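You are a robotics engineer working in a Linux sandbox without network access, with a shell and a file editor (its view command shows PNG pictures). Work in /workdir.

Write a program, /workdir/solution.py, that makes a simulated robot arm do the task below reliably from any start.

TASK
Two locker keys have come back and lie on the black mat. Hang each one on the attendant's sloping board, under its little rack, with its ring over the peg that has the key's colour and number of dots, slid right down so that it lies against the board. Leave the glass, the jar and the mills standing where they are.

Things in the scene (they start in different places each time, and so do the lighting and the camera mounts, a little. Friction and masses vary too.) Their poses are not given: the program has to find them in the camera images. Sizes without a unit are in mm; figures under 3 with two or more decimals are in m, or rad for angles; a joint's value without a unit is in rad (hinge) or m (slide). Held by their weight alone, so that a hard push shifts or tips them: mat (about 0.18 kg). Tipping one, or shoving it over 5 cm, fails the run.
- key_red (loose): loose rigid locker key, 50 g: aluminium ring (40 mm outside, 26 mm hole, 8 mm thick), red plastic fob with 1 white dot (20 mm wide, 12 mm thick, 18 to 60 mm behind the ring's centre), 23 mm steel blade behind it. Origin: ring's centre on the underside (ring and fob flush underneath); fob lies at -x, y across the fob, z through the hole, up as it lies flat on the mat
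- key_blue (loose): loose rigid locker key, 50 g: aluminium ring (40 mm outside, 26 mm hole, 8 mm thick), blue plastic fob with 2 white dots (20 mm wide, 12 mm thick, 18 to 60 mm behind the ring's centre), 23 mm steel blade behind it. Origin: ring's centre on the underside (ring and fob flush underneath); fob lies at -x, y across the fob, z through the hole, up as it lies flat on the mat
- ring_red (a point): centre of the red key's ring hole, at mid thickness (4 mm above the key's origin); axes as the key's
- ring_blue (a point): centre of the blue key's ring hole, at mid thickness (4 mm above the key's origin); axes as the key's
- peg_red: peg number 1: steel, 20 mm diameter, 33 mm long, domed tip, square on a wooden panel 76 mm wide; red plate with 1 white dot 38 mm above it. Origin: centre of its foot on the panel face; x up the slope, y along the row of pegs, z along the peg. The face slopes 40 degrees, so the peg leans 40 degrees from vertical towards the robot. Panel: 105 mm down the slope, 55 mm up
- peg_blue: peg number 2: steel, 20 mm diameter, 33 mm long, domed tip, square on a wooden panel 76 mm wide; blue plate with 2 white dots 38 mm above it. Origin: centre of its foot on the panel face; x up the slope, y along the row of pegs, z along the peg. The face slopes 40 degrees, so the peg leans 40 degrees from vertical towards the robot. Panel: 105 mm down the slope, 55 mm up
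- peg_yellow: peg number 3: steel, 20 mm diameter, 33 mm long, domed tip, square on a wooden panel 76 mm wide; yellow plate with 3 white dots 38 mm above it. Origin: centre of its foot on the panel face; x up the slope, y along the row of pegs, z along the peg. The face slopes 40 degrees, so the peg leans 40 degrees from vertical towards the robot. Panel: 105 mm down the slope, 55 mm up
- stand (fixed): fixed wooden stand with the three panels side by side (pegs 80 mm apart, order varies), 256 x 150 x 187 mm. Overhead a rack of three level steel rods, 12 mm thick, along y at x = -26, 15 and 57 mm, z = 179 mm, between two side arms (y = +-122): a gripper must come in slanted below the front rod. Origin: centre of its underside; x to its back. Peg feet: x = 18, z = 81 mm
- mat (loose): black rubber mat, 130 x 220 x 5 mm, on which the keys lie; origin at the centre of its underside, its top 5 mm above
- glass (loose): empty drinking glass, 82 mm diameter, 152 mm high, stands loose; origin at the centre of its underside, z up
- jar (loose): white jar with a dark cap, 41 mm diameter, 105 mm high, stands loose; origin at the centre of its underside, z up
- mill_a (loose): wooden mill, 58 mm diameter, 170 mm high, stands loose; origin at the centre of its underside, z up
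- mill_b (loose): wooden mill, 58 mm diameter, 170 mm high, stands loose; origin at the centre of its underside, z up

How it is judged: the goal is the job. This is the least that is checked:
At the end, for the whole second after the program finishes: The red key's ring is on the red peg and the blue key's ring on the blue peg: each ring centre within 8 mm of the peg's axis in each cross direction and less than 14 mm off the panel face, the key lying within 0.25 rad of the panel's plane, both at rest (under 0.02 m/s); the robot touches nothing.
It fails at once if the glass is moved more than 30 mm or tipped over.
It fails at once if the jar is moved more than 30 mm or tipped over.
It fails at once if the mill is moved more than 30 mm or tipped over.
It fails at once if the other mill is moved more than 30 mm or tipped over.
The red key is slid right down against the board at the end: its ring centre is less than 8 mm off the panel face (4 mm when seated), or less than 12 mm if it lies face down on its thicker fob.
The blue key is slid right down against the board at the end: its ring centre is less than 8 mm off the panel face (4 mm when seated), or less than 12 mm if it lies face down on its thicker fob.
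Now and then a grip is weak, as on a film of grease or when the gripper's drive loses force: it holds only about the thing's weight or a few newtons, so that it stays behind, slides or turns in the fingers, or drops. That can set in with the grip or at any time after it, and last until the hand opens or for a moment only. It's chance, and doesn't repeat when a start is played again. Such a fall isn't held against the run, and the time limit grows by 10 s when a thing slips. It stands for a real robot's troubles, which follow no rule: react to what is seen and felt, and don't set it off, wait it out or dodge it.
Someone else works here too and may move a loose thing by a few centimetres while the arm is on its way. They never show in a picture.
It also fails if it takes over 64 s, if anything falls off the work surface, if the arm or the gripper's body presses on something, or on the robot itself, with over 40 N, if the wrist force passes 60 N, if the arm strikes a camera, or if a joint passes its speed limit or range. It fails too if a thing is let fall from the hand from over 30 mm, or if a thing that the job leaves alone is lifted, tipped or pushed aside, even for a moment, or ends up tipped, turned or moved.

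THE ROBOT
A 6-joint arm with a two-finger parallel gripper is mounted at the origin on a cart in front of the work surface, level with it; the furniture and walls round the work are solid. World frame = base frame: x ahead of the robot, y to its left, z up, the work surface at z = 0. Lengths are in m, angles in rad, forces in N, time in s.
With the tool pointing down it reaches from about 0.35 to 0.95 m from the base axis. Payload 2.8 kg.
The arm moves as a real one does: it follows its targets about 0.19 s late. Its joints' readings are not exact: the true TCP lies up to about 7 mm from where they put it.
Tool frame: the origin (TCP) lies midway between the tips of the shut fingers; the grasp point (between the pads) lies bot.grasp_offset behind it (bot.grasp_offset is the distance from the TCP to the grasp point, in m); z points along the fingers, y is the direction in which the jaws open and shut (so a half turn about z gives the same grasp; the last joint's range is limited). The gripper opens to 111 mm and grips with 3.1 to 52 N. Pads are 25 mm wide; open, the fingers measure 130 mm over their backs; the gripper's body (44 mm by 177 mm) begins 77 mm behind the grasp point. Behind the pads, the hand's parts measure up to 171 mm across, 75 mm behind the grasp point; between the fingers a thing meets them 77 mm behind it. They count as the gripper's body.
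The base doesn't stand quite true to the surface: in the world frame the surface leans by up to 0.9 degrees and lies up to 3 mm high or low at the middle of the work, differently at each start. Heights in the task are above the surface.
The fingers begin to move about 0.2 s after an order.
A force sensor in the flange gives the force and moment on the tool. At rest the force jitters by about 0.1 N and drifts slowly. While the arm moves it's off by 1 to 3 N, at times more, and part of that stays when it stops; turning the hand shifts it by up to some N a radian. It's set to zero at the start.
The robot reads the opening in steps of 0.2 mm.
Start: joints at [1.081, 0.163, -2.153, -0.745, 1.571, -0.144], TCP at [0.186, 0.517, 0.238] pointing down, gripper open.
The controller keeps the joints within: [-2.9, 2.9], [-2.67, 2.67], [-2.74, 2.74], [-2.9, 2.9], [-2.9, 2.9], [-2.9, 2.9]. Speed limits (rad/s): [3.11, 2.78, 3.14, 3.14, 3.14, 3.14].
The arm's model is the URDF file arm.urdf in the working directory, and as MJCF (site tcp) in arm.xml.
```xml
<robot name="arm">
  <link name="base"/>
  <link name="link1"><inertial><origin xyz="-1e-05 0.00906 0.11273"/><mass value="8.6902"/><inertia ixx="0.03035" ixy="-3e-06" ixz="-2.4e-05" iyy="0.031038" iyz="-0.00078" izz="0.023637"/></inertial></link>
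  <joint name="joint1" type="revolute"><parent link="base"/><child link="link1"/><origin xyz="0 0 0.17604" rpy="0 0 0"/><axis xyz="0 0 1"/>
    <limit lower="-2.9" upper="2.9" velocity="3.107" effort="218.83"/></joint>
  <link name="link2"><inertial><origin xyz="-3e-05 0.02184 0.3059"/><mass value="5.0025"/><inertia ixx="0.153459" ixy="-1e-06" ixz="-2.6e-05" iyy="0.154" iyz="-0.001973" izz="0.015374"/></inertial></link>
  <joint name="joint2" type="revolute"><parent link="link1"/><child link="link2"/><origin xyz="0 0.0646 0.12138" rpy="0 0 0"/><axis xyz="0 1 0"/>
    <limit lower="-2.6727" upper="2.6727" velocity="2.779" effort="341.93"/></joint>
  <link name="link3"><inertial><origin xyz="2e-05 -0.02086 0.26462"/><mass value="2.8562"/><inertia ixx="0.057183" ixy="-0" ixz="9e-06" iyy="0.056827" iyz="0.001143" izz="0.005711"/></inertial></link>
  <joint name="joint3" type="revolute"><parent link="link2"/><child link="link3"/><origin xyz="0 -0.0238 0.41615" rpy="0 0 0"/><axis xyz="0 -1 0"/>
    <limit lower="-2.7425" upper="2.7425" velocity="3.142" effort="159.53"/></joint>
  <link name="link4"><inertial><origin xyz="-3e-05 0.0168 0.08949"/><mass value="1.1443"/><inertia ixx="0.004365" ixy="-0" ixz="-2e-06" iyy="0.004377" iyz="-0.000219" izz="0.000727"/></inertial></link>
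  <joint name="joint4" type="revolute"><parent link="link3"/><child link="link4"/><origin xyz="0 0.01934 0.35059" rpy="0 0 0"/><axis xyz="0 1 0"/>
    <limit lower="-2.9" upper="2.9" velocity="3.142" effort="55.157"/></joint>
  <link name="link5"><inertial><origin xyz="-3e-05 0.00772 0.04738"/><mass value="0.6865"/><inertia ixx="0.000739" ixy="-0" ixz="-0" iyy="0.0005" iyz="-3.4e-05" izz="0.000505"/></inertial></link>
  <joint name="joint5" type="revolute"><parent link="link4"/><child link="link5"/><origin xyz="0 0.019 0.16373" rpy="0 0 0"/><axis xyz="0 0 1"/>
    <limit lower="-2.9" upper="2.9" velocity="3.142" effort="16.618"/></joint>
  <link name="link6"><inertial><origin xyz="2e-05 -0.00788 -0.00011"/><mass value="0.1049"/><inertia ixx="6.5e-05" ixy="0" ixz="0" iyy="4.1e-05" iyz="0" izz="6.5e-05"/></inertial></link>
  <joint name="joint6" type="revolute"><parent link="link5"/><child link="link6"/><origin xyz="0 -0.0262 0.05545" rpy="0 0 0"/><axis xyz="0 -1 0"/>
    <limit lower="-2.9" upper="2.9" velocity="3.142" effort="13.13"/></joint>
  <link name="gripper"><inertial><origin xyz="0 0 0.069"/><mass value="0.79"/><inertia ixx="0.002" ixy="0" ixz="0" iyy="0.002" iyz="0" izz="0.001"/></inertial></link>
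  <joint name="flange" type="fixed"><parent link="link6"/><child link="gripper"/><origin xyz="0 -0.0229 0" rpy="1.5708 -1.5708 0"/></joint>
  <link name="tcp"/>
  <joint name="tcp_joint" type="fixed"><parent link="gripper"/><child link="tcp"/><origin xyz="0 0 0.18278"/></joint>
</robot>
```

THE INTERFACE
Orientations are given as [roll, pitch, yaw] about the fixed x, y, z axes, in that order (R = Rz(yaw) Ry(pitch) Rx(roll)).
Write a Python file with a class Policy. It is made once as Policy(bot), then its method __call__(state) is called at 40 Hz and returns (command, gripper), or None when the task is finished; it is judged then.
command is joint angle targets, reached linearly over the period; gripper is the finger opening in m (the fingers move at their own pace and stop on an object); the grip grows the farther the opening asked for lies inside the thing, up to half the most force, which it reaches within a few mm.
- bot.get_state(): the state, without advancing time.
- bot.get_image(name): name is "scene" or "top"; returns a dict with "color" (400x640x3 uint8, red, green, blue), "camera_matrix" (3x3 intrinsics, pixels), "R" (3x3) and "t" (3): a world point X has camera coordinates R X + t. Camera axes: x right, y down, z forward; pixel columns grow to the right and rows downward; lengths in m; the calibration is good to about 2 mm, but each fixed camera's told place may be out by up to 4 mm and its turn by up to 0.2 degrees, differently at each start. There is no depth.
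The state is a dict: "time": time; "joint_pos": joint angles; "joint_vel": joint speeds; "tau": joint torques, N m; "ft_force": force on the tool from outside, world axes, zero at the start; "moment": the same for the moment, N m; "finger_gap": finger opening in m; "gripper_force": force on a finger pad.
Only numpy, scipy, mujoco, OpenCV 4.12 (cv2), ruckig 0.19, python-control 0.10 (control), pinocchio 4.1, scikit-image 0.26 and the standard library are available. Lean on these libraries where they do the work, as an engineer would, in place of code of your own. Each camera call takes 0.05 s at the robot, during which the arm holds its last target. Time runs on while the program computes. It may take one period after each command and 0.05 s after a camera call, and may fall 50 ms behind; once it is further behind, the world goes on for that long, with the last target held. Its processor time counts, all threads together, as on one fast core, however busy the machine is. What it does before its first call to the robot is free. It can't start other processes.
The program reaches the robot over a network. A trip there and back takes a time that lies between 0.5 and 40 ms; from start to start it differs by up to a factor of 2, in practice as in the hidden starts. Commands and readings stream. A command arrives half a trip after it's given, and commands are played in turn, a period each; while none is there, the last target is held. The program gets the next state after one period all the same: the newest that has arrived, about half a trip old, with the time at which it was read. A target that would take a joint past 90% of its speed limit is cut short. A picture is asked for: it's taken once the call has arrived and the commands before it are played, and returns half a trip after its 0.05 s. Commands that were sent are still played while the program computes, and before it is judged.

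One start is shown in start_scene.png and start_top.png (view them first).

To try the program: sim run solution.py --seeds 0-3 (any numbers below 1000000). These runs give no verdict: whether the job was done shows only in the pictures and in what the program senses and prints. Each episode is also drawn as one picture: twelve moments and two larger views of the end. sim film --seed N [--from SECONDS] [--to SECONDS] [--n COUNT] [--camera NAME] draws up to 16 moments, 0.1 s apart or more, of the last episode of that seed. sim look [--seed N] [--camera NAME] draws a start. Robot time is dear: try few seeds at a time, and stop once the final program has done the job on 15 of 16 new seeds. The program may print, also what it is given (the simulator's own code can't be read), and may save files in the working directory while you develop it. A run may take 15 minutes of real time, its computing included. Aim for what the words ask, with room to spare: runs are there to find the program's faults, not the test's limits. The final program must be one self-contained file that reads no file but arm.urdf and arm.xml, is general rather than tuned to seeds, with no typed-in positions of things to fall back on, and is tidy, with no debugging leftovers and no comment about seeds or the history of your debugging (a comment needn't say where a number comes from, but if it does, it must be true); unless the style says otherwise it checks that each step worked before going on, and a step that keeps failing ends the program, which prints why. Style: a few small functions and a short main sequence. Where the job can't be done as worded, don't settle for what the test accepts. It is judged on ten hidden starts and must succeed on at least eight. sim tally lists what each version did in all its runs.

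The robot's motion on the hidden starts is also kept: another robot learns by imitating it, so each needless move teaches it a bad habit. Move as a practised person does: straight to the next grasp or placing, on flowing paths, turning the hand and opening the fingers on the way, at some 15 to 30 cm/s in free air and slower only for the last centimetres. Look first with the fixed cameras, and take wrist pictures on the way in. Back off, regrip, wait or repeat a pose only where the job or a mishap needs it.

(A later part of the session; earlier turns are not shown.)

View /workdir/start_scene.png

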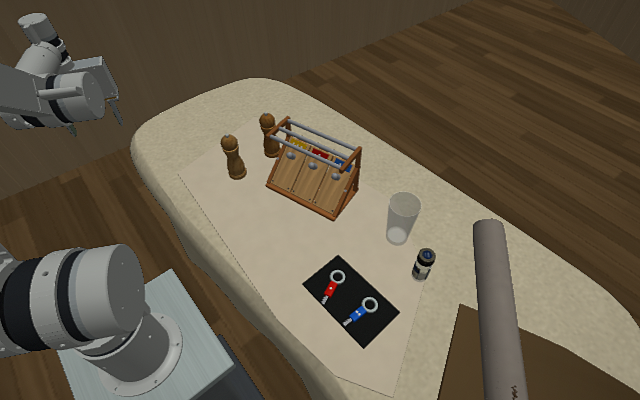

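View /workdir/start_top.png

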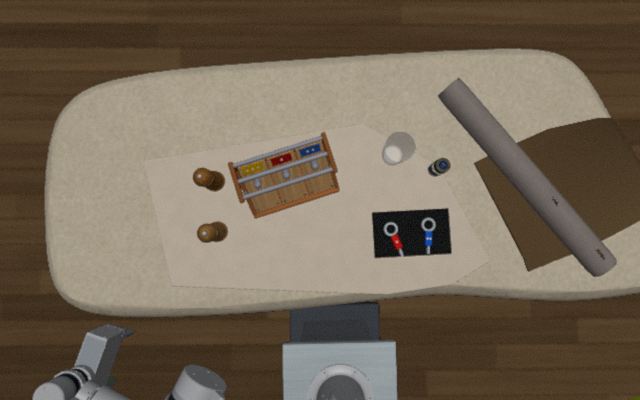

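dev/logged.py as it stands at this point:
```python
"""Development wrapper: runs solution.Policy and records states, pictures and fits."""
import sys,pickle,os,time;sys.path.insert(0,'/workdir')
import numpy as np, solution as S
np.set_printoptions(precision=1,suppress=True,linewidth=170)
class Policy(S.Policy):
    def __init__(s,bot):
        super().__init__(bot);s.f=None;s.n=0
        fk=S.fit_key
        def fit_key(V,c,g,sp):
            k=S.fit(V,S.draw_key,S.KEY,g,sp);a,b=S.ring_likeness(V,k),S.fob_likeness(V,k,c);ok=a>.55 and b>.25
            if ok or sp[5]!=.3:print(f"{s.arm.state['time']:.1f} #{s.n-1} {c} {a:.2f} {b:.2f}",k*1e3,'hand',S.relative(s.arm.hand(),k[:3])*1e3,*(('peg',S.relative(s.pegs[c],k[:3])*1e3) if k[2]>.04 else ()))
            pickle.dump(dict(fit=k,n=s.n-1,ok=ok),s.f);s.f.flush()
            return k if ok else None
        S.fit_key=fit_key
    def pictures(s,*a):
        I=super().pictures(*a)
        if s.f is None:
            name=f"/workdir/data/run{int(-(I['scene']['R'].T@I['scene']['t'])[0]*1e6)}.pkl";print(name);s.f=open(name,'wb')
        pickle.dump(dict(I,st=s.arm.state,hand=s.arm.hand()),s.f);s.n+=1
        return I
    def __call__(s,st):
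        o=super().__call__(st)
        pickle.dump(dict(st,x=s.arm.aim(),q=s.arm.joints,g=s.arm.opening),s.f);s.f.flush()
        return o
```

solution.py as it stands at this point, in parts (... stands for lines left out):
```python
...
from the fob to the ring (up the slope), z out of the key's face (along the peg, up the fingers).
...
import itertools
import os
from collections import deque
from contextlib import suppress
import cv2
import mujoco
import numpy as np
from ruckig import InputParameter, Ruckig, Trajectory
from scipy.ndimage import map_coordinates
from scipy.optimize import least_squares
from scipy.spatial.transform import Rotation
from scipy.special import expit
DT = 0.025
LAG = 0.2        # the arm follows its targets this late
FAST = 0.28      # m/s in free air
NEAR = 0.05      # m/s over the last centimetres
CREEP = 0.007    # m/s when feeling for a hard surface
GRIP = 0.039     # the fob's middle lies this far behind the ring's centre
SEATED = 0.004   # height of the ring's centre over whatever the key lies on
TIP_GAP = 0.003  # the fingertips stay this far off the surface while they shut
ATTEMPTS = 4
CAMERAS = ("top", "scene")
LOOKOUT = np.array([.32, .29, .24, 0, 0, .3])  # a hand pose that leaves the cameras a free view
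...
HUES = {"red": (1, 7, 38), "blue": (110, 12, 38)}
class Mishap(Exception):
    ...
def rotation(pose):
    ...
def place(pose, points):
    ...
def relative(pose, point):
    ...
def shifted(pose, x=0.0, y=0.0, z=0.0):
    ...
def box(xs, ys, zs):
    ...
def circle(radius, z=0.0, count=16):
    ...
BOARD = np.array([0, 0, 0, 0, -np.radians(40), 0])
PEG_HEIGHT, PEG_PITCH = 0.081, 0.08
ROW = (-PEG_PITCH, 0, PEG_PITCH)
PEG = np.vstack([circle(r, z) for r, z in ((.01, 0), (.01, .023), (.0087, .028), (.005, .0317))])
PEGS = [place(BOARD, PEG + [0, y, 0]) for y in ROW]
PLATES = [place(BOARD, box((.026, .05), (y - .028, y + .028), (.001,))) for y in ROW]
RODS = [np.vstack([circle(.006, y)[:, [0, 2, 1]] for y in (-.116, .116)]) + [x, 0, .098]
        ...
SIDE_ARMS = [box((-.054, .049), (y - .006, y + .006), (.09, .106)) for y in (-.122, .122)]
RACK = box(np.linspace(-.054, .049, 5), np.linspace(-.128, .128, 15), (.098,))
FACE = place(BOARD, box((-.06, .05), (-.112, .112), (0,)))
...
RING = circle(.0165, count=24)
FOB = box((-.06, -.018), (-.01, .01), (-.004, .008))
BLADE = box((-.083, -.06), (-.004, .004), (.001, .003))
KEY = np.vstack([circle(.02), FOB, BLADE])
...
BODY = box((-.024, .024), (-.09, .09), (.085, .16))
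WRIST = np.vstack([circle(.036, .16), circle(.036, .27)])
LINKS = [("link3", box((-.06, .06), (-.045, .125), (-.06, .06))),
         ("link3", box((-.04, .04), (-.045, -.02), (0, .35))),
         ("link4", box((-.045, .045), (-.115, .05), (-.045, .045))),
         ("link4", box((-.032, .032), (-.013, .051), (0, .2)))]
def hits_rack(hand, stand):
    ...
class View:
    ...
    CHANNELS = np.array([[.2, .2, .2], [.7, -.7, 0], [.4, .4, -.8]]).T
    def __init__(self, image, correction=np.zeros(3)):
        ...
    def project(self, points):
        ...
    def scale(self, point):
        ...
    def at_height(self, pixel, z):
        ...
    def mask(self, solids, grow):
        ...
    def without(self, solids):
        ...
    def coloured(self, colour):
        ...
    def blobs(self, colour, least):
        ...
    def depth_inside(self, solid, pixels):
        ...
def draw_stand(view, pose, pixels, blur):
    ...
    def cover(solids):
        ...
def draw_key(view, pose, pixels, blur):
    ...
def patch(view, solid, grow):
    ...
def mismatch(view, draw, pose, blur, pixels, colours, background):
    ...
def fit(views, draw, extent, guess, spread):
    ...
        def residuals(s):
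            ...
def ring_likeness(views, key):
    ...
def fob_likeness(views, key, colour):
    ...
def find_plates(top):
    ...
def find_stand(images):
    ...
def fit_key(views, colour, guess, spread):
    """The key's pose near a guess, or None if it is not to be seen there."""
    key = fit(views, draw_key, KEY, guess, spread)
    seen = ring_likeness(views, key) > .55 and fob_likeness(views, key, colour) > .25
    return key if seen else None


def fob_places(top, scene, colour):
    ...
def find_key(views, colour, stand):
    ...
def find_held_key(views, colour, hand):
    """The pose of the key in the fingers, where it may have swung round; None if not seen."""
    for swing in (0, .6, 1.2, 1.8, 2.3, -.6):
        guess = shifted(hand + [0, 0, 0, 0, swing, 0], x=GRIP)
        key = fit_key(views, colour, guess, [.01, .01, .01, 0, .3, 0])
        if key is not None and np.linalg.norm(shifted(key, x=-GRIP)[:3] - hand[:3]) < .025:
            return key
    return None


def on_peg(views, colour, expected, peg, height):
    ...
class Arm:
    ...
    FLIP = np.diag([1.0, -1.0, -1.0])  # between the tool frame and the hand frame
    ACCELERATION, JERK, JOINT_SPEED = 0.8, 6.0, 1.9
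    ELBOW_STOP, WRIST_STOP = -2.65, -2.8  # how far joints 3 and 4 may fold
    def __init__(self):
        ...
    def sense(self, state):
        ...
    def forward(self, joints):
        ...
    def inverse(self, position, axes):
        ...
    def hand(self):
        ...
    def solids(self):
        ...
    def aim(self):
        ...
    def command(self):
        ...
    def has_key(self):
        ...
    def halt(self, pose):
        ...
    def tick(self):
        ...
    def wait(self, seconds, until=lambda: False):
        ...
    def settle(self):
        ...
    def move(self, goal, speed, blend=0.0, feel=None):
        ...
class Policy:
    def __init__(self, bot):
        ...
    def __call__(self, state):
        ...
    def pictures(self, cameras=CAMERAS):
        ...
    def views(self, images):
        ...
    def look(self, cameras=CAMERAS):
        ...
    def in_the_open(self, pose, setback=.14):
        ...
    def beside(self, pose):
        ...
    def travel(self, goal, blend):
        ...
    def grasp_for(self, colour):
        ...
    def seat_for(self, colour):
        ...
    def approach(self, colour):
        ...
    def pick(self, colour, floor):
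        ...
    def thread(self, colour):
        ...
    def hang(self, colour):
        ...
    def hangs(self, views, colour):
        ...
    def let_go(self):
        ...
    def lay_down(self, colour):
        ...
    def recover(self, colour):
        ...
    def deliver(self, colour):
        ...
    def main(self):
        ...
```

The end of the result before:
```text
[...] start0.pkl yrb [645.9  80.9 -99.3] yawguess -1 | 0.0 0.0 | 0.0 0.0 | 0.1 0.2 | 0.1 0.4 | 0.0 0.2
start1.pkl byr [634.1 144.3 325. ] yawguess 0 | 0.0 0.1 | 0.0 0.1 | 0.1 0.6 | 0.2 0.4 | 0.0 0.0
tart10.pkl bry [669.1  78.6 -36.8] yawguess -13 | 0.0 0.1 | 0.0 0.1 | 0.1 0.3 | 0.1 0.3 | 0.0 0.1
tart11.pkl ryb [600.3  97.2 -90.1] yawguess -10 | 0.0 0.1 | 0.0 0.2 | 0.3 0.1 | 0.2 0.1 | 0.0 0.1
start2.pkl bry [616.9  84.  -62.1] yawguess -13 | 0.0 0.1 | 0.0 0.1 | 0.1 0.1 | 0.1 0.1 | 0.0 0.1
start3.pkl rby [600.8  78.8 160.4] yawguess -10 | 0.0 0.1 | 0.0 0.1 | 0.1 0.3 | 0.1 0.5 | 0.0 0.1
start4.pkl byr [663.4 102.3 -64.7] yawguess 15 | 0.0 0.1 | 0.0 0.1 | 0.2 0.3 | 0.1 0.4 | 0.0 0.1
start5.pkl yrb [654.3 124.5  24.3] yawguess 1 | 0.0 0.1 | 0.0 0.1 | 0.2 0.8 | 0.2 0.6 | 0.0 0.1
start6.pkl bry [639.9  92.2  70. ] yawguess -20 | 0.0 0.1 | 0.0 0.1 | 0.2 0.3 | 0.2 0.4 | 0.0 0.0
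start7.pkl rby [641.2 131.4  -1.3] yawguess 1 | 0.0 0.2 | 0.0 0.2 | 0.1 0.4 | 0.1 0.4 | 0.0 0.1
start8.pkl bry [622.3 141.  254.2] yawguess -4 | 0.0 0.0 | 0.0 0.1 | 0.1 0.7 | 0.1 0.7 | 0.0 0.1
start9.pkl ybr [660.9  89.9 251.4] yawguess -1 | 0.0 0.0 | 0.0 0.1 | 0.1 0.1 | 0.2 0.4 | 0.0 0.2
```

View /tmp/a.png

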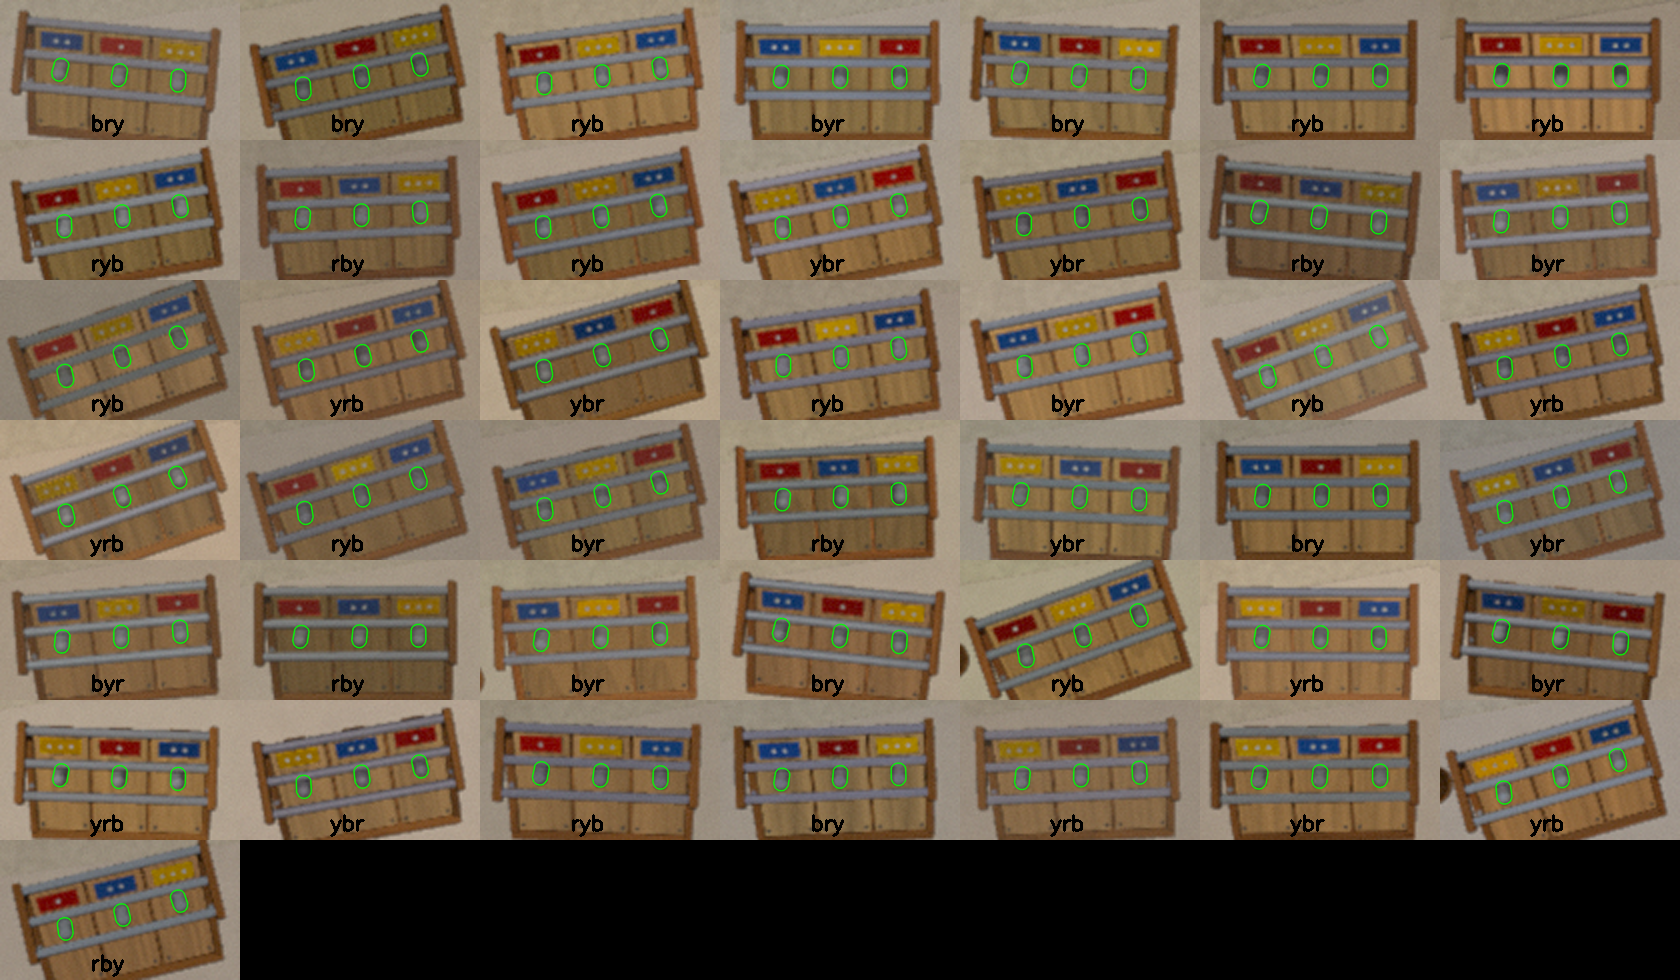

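```bash
cd /workdir; sim run dev/logged.py --seeds 100,211,218 | cut -c1-150
```

```text
seed 100: ran (24.96 s, 0.41 s of it while the program computed)
  peaks (forces smoothed over 0.04 s; joint_speed as a share of its limit): {'wrist_N': 29.76, 'joint_speed': 0.52}
  printed:
    /workdir/data/run152700.pkl
    0.1 #0 red 0.89 0.79 [ 500.4 -160.7   12.     0.     0.   599.9] hand [-530.7 -525.3 -226.5]
    0.1 #0 blue 0.94 0.70 [ 506.3 -265.7   11.3    0.     0.   -60.1] hand [-627.6 -566.5 -227.4]
    3.2 #1 red 0.83 0.76 [ 500.3 -160.5   12.     0.     0.   599.8] hand [  45.2 -134.4  -86.1]
    9.3 #2 red 0.92 0.61 [ 597.9   91.2  107.6   -0.1 -609.4   54.6] hand [43.2 -7.4  1.8] peg [-28.9 -16.5  59.1]
    10.7 #3 red 0.81 0.62 [ 646.3  105.5   93.7   -0.  -699.8  109.3] hand [42.2 -6.7  2.4] peg [-1.8  1.7 18.1]
    13.2 #4 red 0.80 0.61 [ 653.1  102.6   82.4    0.  -740.5   37.7] hand [ 57.2  -1.4 -51.2] peg [-3.8 -0.6  5. ]
    14.5 #5 blue 0.89 0.67 [ 506.3 -265.8   11.3    0.     0.   -61.2] hand [  28.3 -150.7  -60.7]
    19.9 #6 blue 0.87 0.39 [ 604.4  164.1  106.4   -0.1 -653.4  165.9] hand [41.2 -7.5  2. ] peg [-29.4 -23.4  57.8]
    21.3 #7 blue 0.80 0.38 [ 653.1  186.2   93.4   -0.5 -733.8  157.8] hand [40.4 -6.2  2. ] peg [-2.   2.6 17.8]
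    23.6 #8 blue 0.84 0.55 [ 660.5  182.    82.4    0.  -722.6  147.1] hand [ 57.5  -1.4 -52.2] peg [-3.1 -0.8  4.5]
    Both keys hang on their pegs.
seed 211: ran (24.86 s, 0.43 s of it while the program computed)
  peaks (forces smoothed over 0.04 s; joint_speed as a share of its limit): {'wrist_N': 22.72, 'joint_speed': 0.55}
  printed:
    /workdir/data/run145110.pkl
    0.1 #0 red 0.90 0.74 [ 517.5 -154.5   10.3    0.     0.  -523.6] hand [-519.1 -539.4 -228.2]
    0.1 #0 blue 0.90 0.73 [ 518.2 -266.4   10.     0.     0.   577.3] hand [-624.1 -577.9 -228.7]
    3.1 #1 red 0.88 0.67 [ 517.7 -154.5   10.3    0.     0.  -525.1] hand [  79.1 -160.3  -89.3]
    9.1 #2 red 0.83 0.57 [ 546.9  148.   105.5    0.5 -541.4  184.3] hand [36.9 -7.2  4.3] peg [-36.4  -8.3  62.5]
    10.6 #3 red 0.83 0.64 [ 600.3  167.    93.6    0.1 -660.8  217.5] hand [36.1 -6.7  4.5] peg [-1.2  0.5 17.4]
    13.2 #4 red 0.77 0.68 [ 607.3  168.7   82.3    0.  -751.6  167.6] hand [ 56.8  -4.3 -51.2] peg [-2.9  0.9  4.1]
    14.6 #5 blue 0.84 0.68 [ 518.4 -266.5   10.     0.     0.   569.7] hand [ -23.4 -140.7  -52.7]
    19.5 #6 blue 0.95 0.56 [ 580.    -3.4  108.5   -0.3 -707.1  116.5] hand [42.5 -6.4  3.1] peg [-31.1  -3.2  62. ]
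    21.0 #7 blue 0.89 0.53 [ 629.     9.2   94.5    0.2 -703.   108.3] hand [41.5 -6.5  4.4] peg [-1.5  0.1 18.9]
    23.6 #8 blue 0.82 0.65 [ 637.8   11.1   82.2    0.  -726.2  110.9] hand [ 57.7  -1.1 -51.2] peg [-2.5  0.3  3.6]
    Both keys hang on their pegs.
seed 218: ran (25.31 s, 0.49 s of it while the program computed)
  peaks (forces smoothed over 0.04 s; joint_speed as a share of its limit): {'wrist_N': 20.94, 'joint_speed': 0.43}
  printed:
    /workdir/data/run140367.pkl
    0.1 #0 red 0.92 0.78 [ 510.1 -196.6   14.3    0.     0.  -467.6] hand [-561.2 -546.7 -224.3]
    0.1 #0 blue 0.93 0.74 [ 492.6 -304.5   15.1    0.     0.    18.3] hand [-668.7 -566.8 -223.7]
    3.2 #1 red 0.88 0.69 [ 510.4 -196.7   14.3    0.     0.  -467.8] hand [  77.  -165.2  -87.9]
    9.2 #2 red 0.93 0.64 [ 616.5   22.2  107.7   -0.4 -642.2  148.9] hand [40.1 -1.7  4.1] peg [-33.3  -0.   62.8]
    10.7 #3 red 0.88 0.84 [ 669.2   32.7   93.7    0.3 -694.9   56.3] hand [39.4 -1.5  4.5] peg [-1.2  0.4 17.5]
    13.2 #4 red 0.84 0.64 [ 676.    32.7   82.2    0.  -725.2  134. ] hand [ 57.6  -1.3 -51.7] peg [-3.4 -1.   4.5]
    14.4 #5 blue 0.89 0.68 [ 492.9 -304.7   15.1    0.     0.    13.7] hand [   5.3 -144.   -55.8]
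    19.9 #6 blue 0.95 0.56 [ 589.   175.6  107.8   -0.  -651.   189. ] hand [42.1 -3.   3.2] peg [-31.7  -4.2  61.6]
    21.4 #7 blue 0.82 0.64 [ 639.3  189.7   94.1    0.  -704.4  178. ] hand [41.9 -2.8  3.4] peg [-0.7  0.1 17.6]
    24.0 #8 blue 0.82 0.58 [ 646.5  190.4   82.1    0.  -716.3  159.8] hand [ 57.6  -5.1 -51.8] peg [-2.9 -0.5  3.8]
    Both keys hang on their pegs.
seed 100 drawn, picture: /workdir/pics/film_73_100.png
seed 211 drawn, picture: /workdir/pics/film_73_211.png
seed 218 drawn, picture: /workdir/pics/film_73_218.png
3 run
```

```bash
cd /workdir; python - <<'E'
s=open('/workdir/solution.py').read()
def rep(a,b):
    global s
    assert a in s,a
    s=s.replace(a,b)
rep("fob_likeness(views, key, colour) > .25","fob_likeness(views, key, colour) > .15")
rep('''        if key is not None and np.linalg.norm(shifted(key, x=-GRIP)[:3] - hand[:3]) < .025:
            return key
''','''        if key is None or ring_likeness(views, key) < .7:  # both cameras must bear it out
            continue
        if np.linalg.norm(shifted(key, x=-GRIP)[:3] - hand[:3]) < .025:
            return key
''')
open('/workdir/solution.py','w').write(s)
E
awk 'length>100' solution.py; sim run solution.py --seeds 300-307
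```

```text
seed 300: ran (26.31 s, 0.44 s of it while the program computed)
  peaks (forces smoothed over 0.04 s; joint_speed as a share of its limit): {'wrist_N': 25.79, 'joint_speed': 0.44}
  printed:
    Both keys hang on their pegs.
seed 301: ran (26.13 s, 0.42 s of it while the program computed)
  peaks (forces smoothed over 0.04 s; joint_speed as a share of its limit): {'wrist_N': 31.83, 'joint_speed': 0.45}
  printed:
    Both keys hang on their pegs.
seed 302: ran (24.81 s, 0.42 s of it while the program computed)
  peaks (forces smoothed over 0.04 s; joint_speed as a share of its limit): {'wrist_N': 28.09, 'joint_speed': 0.49}
  printed:
    Both keys hang on their pegs.
seed 303: ran (26.0 s, 0.47 s of it while the program computed)
  peaks (forces smoothed over 0.04 s; joint_speed as a share of its limit): {'wrist_N': 23.21, 'joint_speed': 0.49}
  printed:
    Both keys hang on their pegs.
seed 304: ran (24.93 s, 0.35 s of it while the program computed)
  peaks (forces smoothed over 0.04 s; joint_speed as a share of its limit): {'wrist_N': 22.53, 'joint_speed': 0.41}
  printed:
    Both keys hang on their pegs.
seed 305: ran (24.6 s, 0.45 s of it while the program computed)
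  peaks (forces smoothed over 0.04 s; joint_speed as a share of its limit): {'wrist_N': 21.38, 'joint_speed': 0.45}
  printed:
    Both keys hang on their pegs.
seed 306: ran (24.5 s, 0.42 s of it while the program computed)
  peaks (forces smoothed over 0.04 s; joint_speed as a share of its limit): {'wrist_N': 24.72, 'joint_speed': 0.54}
  printed:
    Both keys hang on their pegs.
seed 307: ran (24.27 s, 0.41 s of it while the program computed)
  peaks (forces smoothed over 0.04 s; joint_speed as a share of its limit): {'wrist_N': 25.7, 'joint_speed': 0.43}
  printed:
    Both keys hang on their pegs.
seed 300 drawn, picture: /workdir/pics/film_81_300.png
seed 301 drawn, picture: /workdir/pics/film_81_301.png
seed 302 drawn, picture: /workdir/pics/film_81_302.png
seed 303 drawn, picture: /workdir/pics/film_81_303.png
seed 304 drawn, picture: /workdir/pics/film_81_304.png
seed 305 drawn, picture: /workdir/pics/film_81_305.png
seed 306 drawn, picture: /workdir/pics/film_81_306.png
seed 307 drawn, picture: /workdir/pics/film_81_307.png
8 run
```

```bash
cd /workdir; sim run solution.py --seeds 308-315 | grep -v drawn; python - <<'E'
import cv2,glob,numpy as np
T=[]
for s in range(300,316):
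    im=cv2.imread(glob.glob(f'/workdir/pics/film_*_{s}.png')[-1]);t=cv2.resize(im[675+120:675+290,120:470],None,fx=1.42,fy=1.42,interpolation=2)
    e=cv2.resize(im[675+90:675+260,600+170:600+400],None,fx=1.42,fy=1.42,interpolation=2)
    T.append(cv2.putText(np.hstack([t,e]),str(s),(5,20),0,.7,(0,0,0),2))
for k in(0,1):cv2.imwrite(f'/tmp/e{k}.png',np.vstack([np.hstack(T[i:i+2]) for i in range(8*k,8*k+8,2)]))
E
```

View /tmp/e0.png

View /tmp/e1.png

```text
seed 308: ran (25.46 s, 0.42 s of it while the program computed)
  peaks (forces smoothed over 0.04 s; joint_speed as a share of its limit): {'wrist_N': 23.06, 'joint_speed': 0.42}
  printed:
    Both keys hang on their pegs.
seed 309: ran (24.63 s, 0.4 s of it while the program computed)
  peaks (forces smoothed over 0.04 s; joint_speed as a share of its limit): {'wrist_N': 28.79, 'joint_speed': 0.56}
  printed:
    Both keys hang on their pegs.
seed 310: ran (25.74 s, 0.42 s of it while the program computed)
  peaks (forces smoothed over 0.04 s; joint_speed as a share of its limit): {'wrist_N': 28.11, 'joint_speed': 0.48}
  printed:
    Both keys hang on their pegs.
seed 311: ran (24.52 s, 0.39 s of it while the program computed)
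  peaks (forces smoothed over 0.04 s; joint_speed as a share of its limit): {'wrist_N': 18.59, 'joint_speed': 0.53}
  printed:
    Both keys hang on their pegs.
seed 312: ran (23.57 s, 0.42 s of it while the program computed)
  peaks (forces smoothed over 0.04 s; joint_speed as a share of its limit): {'wrist_N': 21.78, 'joint_speed': 0.58}
  printed:
    Both keys hang on their pegs.
seed 313: ran (25.19 s, 0.46 s of it while the program computed)
  peaks (forces smoothed over 0.04 s; joint_speed as a share of its limit): {'wrist_N': 18.46, 'joint_speed': 0.42}
  printed:
    Both keys hang on their pegs.
seed 314: ran (24.95 s, 0.46 s of it while the program computed)
  peaks (forces smoothed over 0.04 s; joint_speed as a share of its limit): {'wrist_N': 31.55, 'joint_speed': 0.44}
  printed:
    Both keys hang on their pegs.
seed 315: ran (25.58 s, 0.36 s of it while the program computed)
  peaks (forces smoothed over 0.04 s; joint_speed as a share of its limit): {'wrist_N': 29.3, 'joint_speed': 0.4}
  printed:
    Both keys hang on their pegs.
8 run
```

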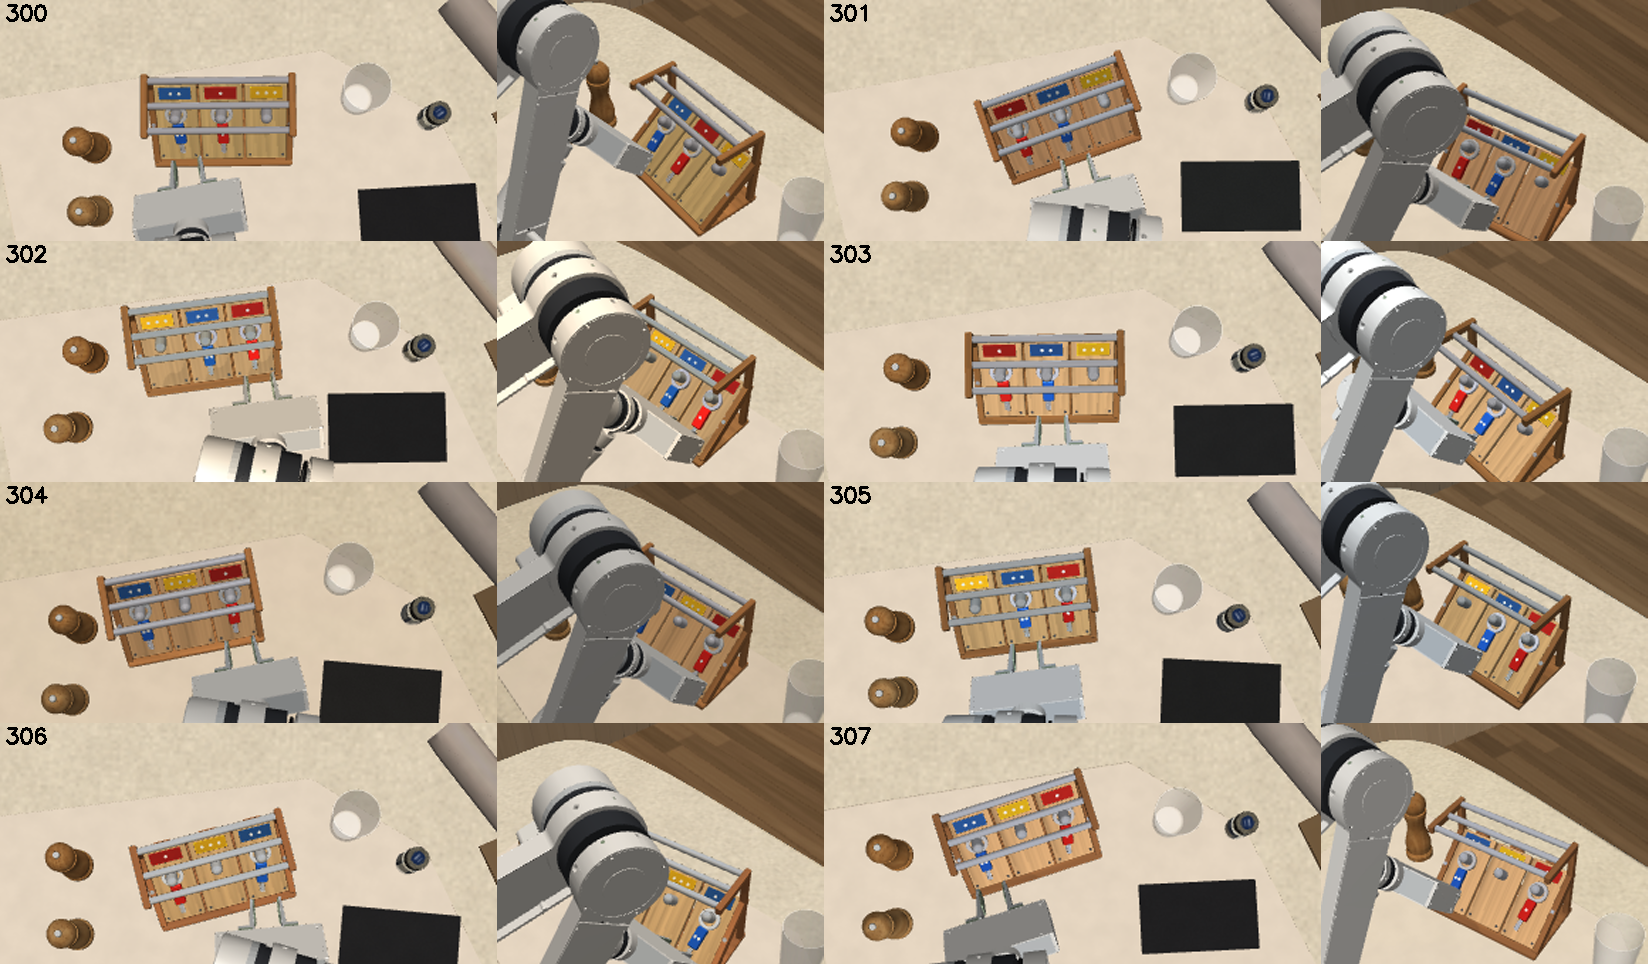

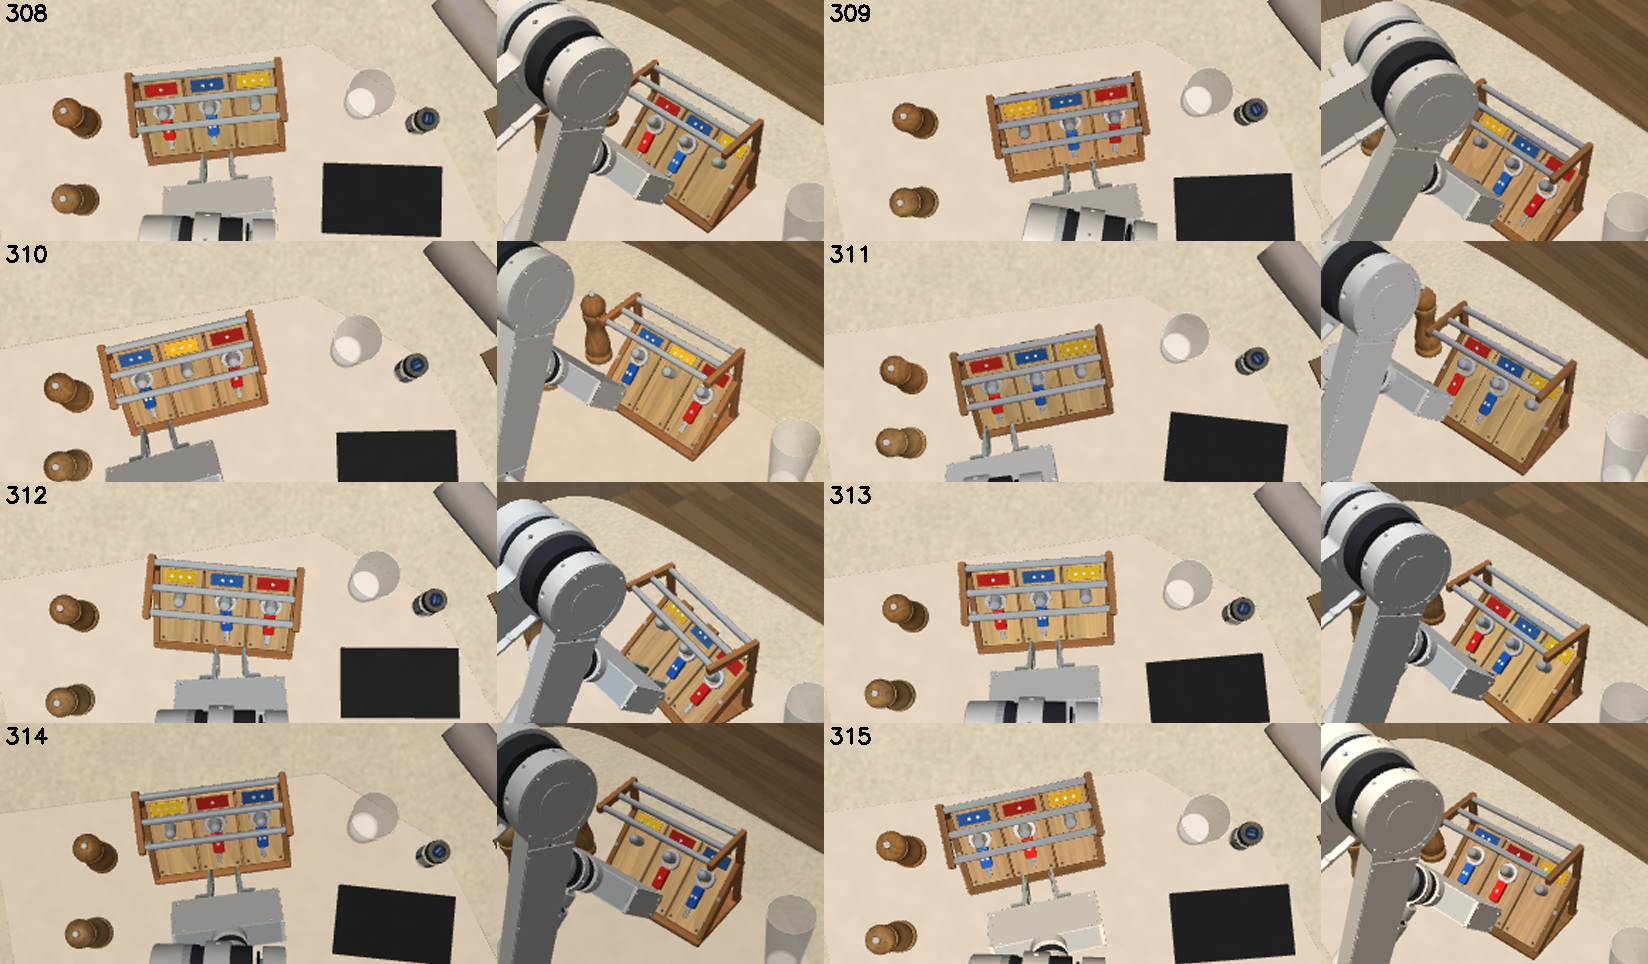

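```bash
cd /workdir; cat > dev/where.py <<'E'
import os
class Policy:
    def __init__(s,bot): print(__file__,os.getcwd(),os.path.exists('arm.xml'))
    def __call__(s,st): return None
E
sim run dev/where.py --seeds 0 | tail -3; sim tally solution.py | tail -12; grep -nE "seed|debug|pickle|open\(|TODO" solution.py; grep -n "os\.\|print(" solution.py; wc -l solution.py
```

```text
  printed:
    /workdir/dev/where.py /workdir True
1 run
version 1, dev/probe.py: 12 runs, on seeds 0-11; peak wrist force 0 N, highest fall 0 mm, largest shift of a thing to be left alone 0 mm
version 2, dev/exp1.py: 1 runs, on seeds 7; peak wrist force 60 N, highest fall 0 mm, largest shift of a thing to be left alone 0 mm
version 3, dev/exp1.py: 1 runs, on seeds 7; peak wrist force 29 N, highest fall 6 mm, largest shift of a thing to be left alone 13 mm
version 4, dev/logged.py: 2 runs, on seeds 7,11; peak wrist force 47 N, highest fall 0 mm, largest shift of a thing to be left alone 0 mm
version 5, dev/logged.py: 4 runs, on seeds 1,5,8,11; peak wrist force 27 N, highest fall 1 mm, largest shift of a thing to be left alone 1 mm
version 6, dev/logged.py: 7 runs, on seeds 1-2,5,8,100,211,218; peak wrist force 38 N, highest fall 2 mm, largest shift of a thing to be left alone 1 mm
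version 7, dev/drop.py: 8 runs, on seeds 1,3,7,9-11; peak wrist force 61 N, highest fall 72 mm, largest shift of a thing to be left alone 1 mm
version 8, dev/mishap.py: 1 runs, on seeds 4; peak wrist force 23 N, highest fall 1 mm, largest shift of a thing to be left alone 1 mm
version 9, solution.py: 6 runs, on seeds 100-105; peak wrist force 24 N, highest fall 0 mm, largest shift of a thing to be left alone 0 mm
version 10, dev/probe.py: 31 runs, on seeds 100,200-229; peak wrist force 0 N, highest fall 0 mm, largest shift of a thing to be left alone 0 mm
version 11, solution.py as it stands: 16 runs, on seeds 300-315; peak wrist force 32 N, highest fall 0 mm, largest shift of a thing to be left alone 0 mm
version 12, dev/where.py: 1 runs, on seeds 0; peak wrist force 0 N, highest fall 0 mm, largest shift of a thing to be left alone 0 mm
497:    def in_the_open(self, pose, setback=.14):
507:        return self.in_the_open(pose + [-.02, .08, .055, 0, 0, 0])
516:            yield from self.arm.move(self.in_the_open(via, .19 if turning else .14), FAST, blend=1)
651:        yield from arm.move(self.in_the_open(arm.goal + [0, 0, .06, 0, 0, 0]), FAST / 2, blend=.5)
345:        folder = os.path.dirname(os.path.abspath(__file__))
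346:        self.model = mujoco.MjModel.from_xml_path(os.path.join(folder, "arm.xml"))
479:            print(f"Stopped: {reason}.")
542:            print(f"The {colour} key has been moved.")
606:            print(f"The {colour} ring did not go down its peg.")
642:                print(f"On the way back {reason}.")
668:                print(f"Attempt {attempt + 1} failed: {reason}.")
682:        print("Both keys hang on their pegs.")
682 solution.py
```

```bash
cd /workdir && python -m py_compile solution.py && wc -l solution.py && sim tally | tail -40
```

```text
682 solution.py
version 1, dev/probe.py: 12 runs, on seeds 0-11; peak wrist force 0 N, highest fall 0 mm, largest shift of a thing to be left alone 0 mm
version 2, dev/exp1.py: 1 runs, on seeds 7; peak wrist force 60 N, highest fall 0 mm, largest shift of a thing to be left alone 0 mm
version 3, dev/exp1.py: 1 runs, on seeds 7; peak wrist force 29 N, highest fall 6 mm, largest shift of a thing to be left alone 13 mm
version 4, dev/logged.py: 2 runs, on seeds 7,11; peak wrist force 47 N, highest fall 0 mm, largest shift of a thing to be left alone 0 mm
version 5, dev/logged.py: 4 runs, on seeds 1,5,8,11; peak wrist force 27 N, highest fall 1 mm, largest shift of a thing to be left alone 1 mm
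version 6, dev/logged.py: 7 runs, on seeds 1-2,5,8,100,211,218; peak wrist force 38 N, highest fall 2 mm, largest shift of a thing to be left alone 1 mm
version 7, dev/drop.py: 8 runs, on seeds 1,3,7,9-11; peak wrist force 61 N, highest fall 72 mm, largest shift of a thing to be left alone 1 mm
version 8, dev/mishap.py: 1 runs, on seeds 4; peak wrist force 23 N, highest fall 1 mm, largest shift of a thing to be left alone 1 mm
version 9, solution.py: 6 runs, on seeds 100-105; peak wrist force 24 N, highest fall 0 mm, largest shift of a thing to be left alone 0 mm
version 10, dev/probe.py: 31 runs, on seeds 100,200-229; peak wrist force 0 N, highest fall 0 mm, largest shift of a thing to be left alone 0 mm
version 11, solution.py as it stands: 16 runs, on seeds 300-315; peak wrist force 32 N, highest fall 0 mm, largest shift of a thing to be left alone 0 mm
version 12, dev/where.py: 1 runs, on seeds 0; peak wrist force 0 N, highest fall 0 mm, largest shift of a thing to be left alone 0 mm
```

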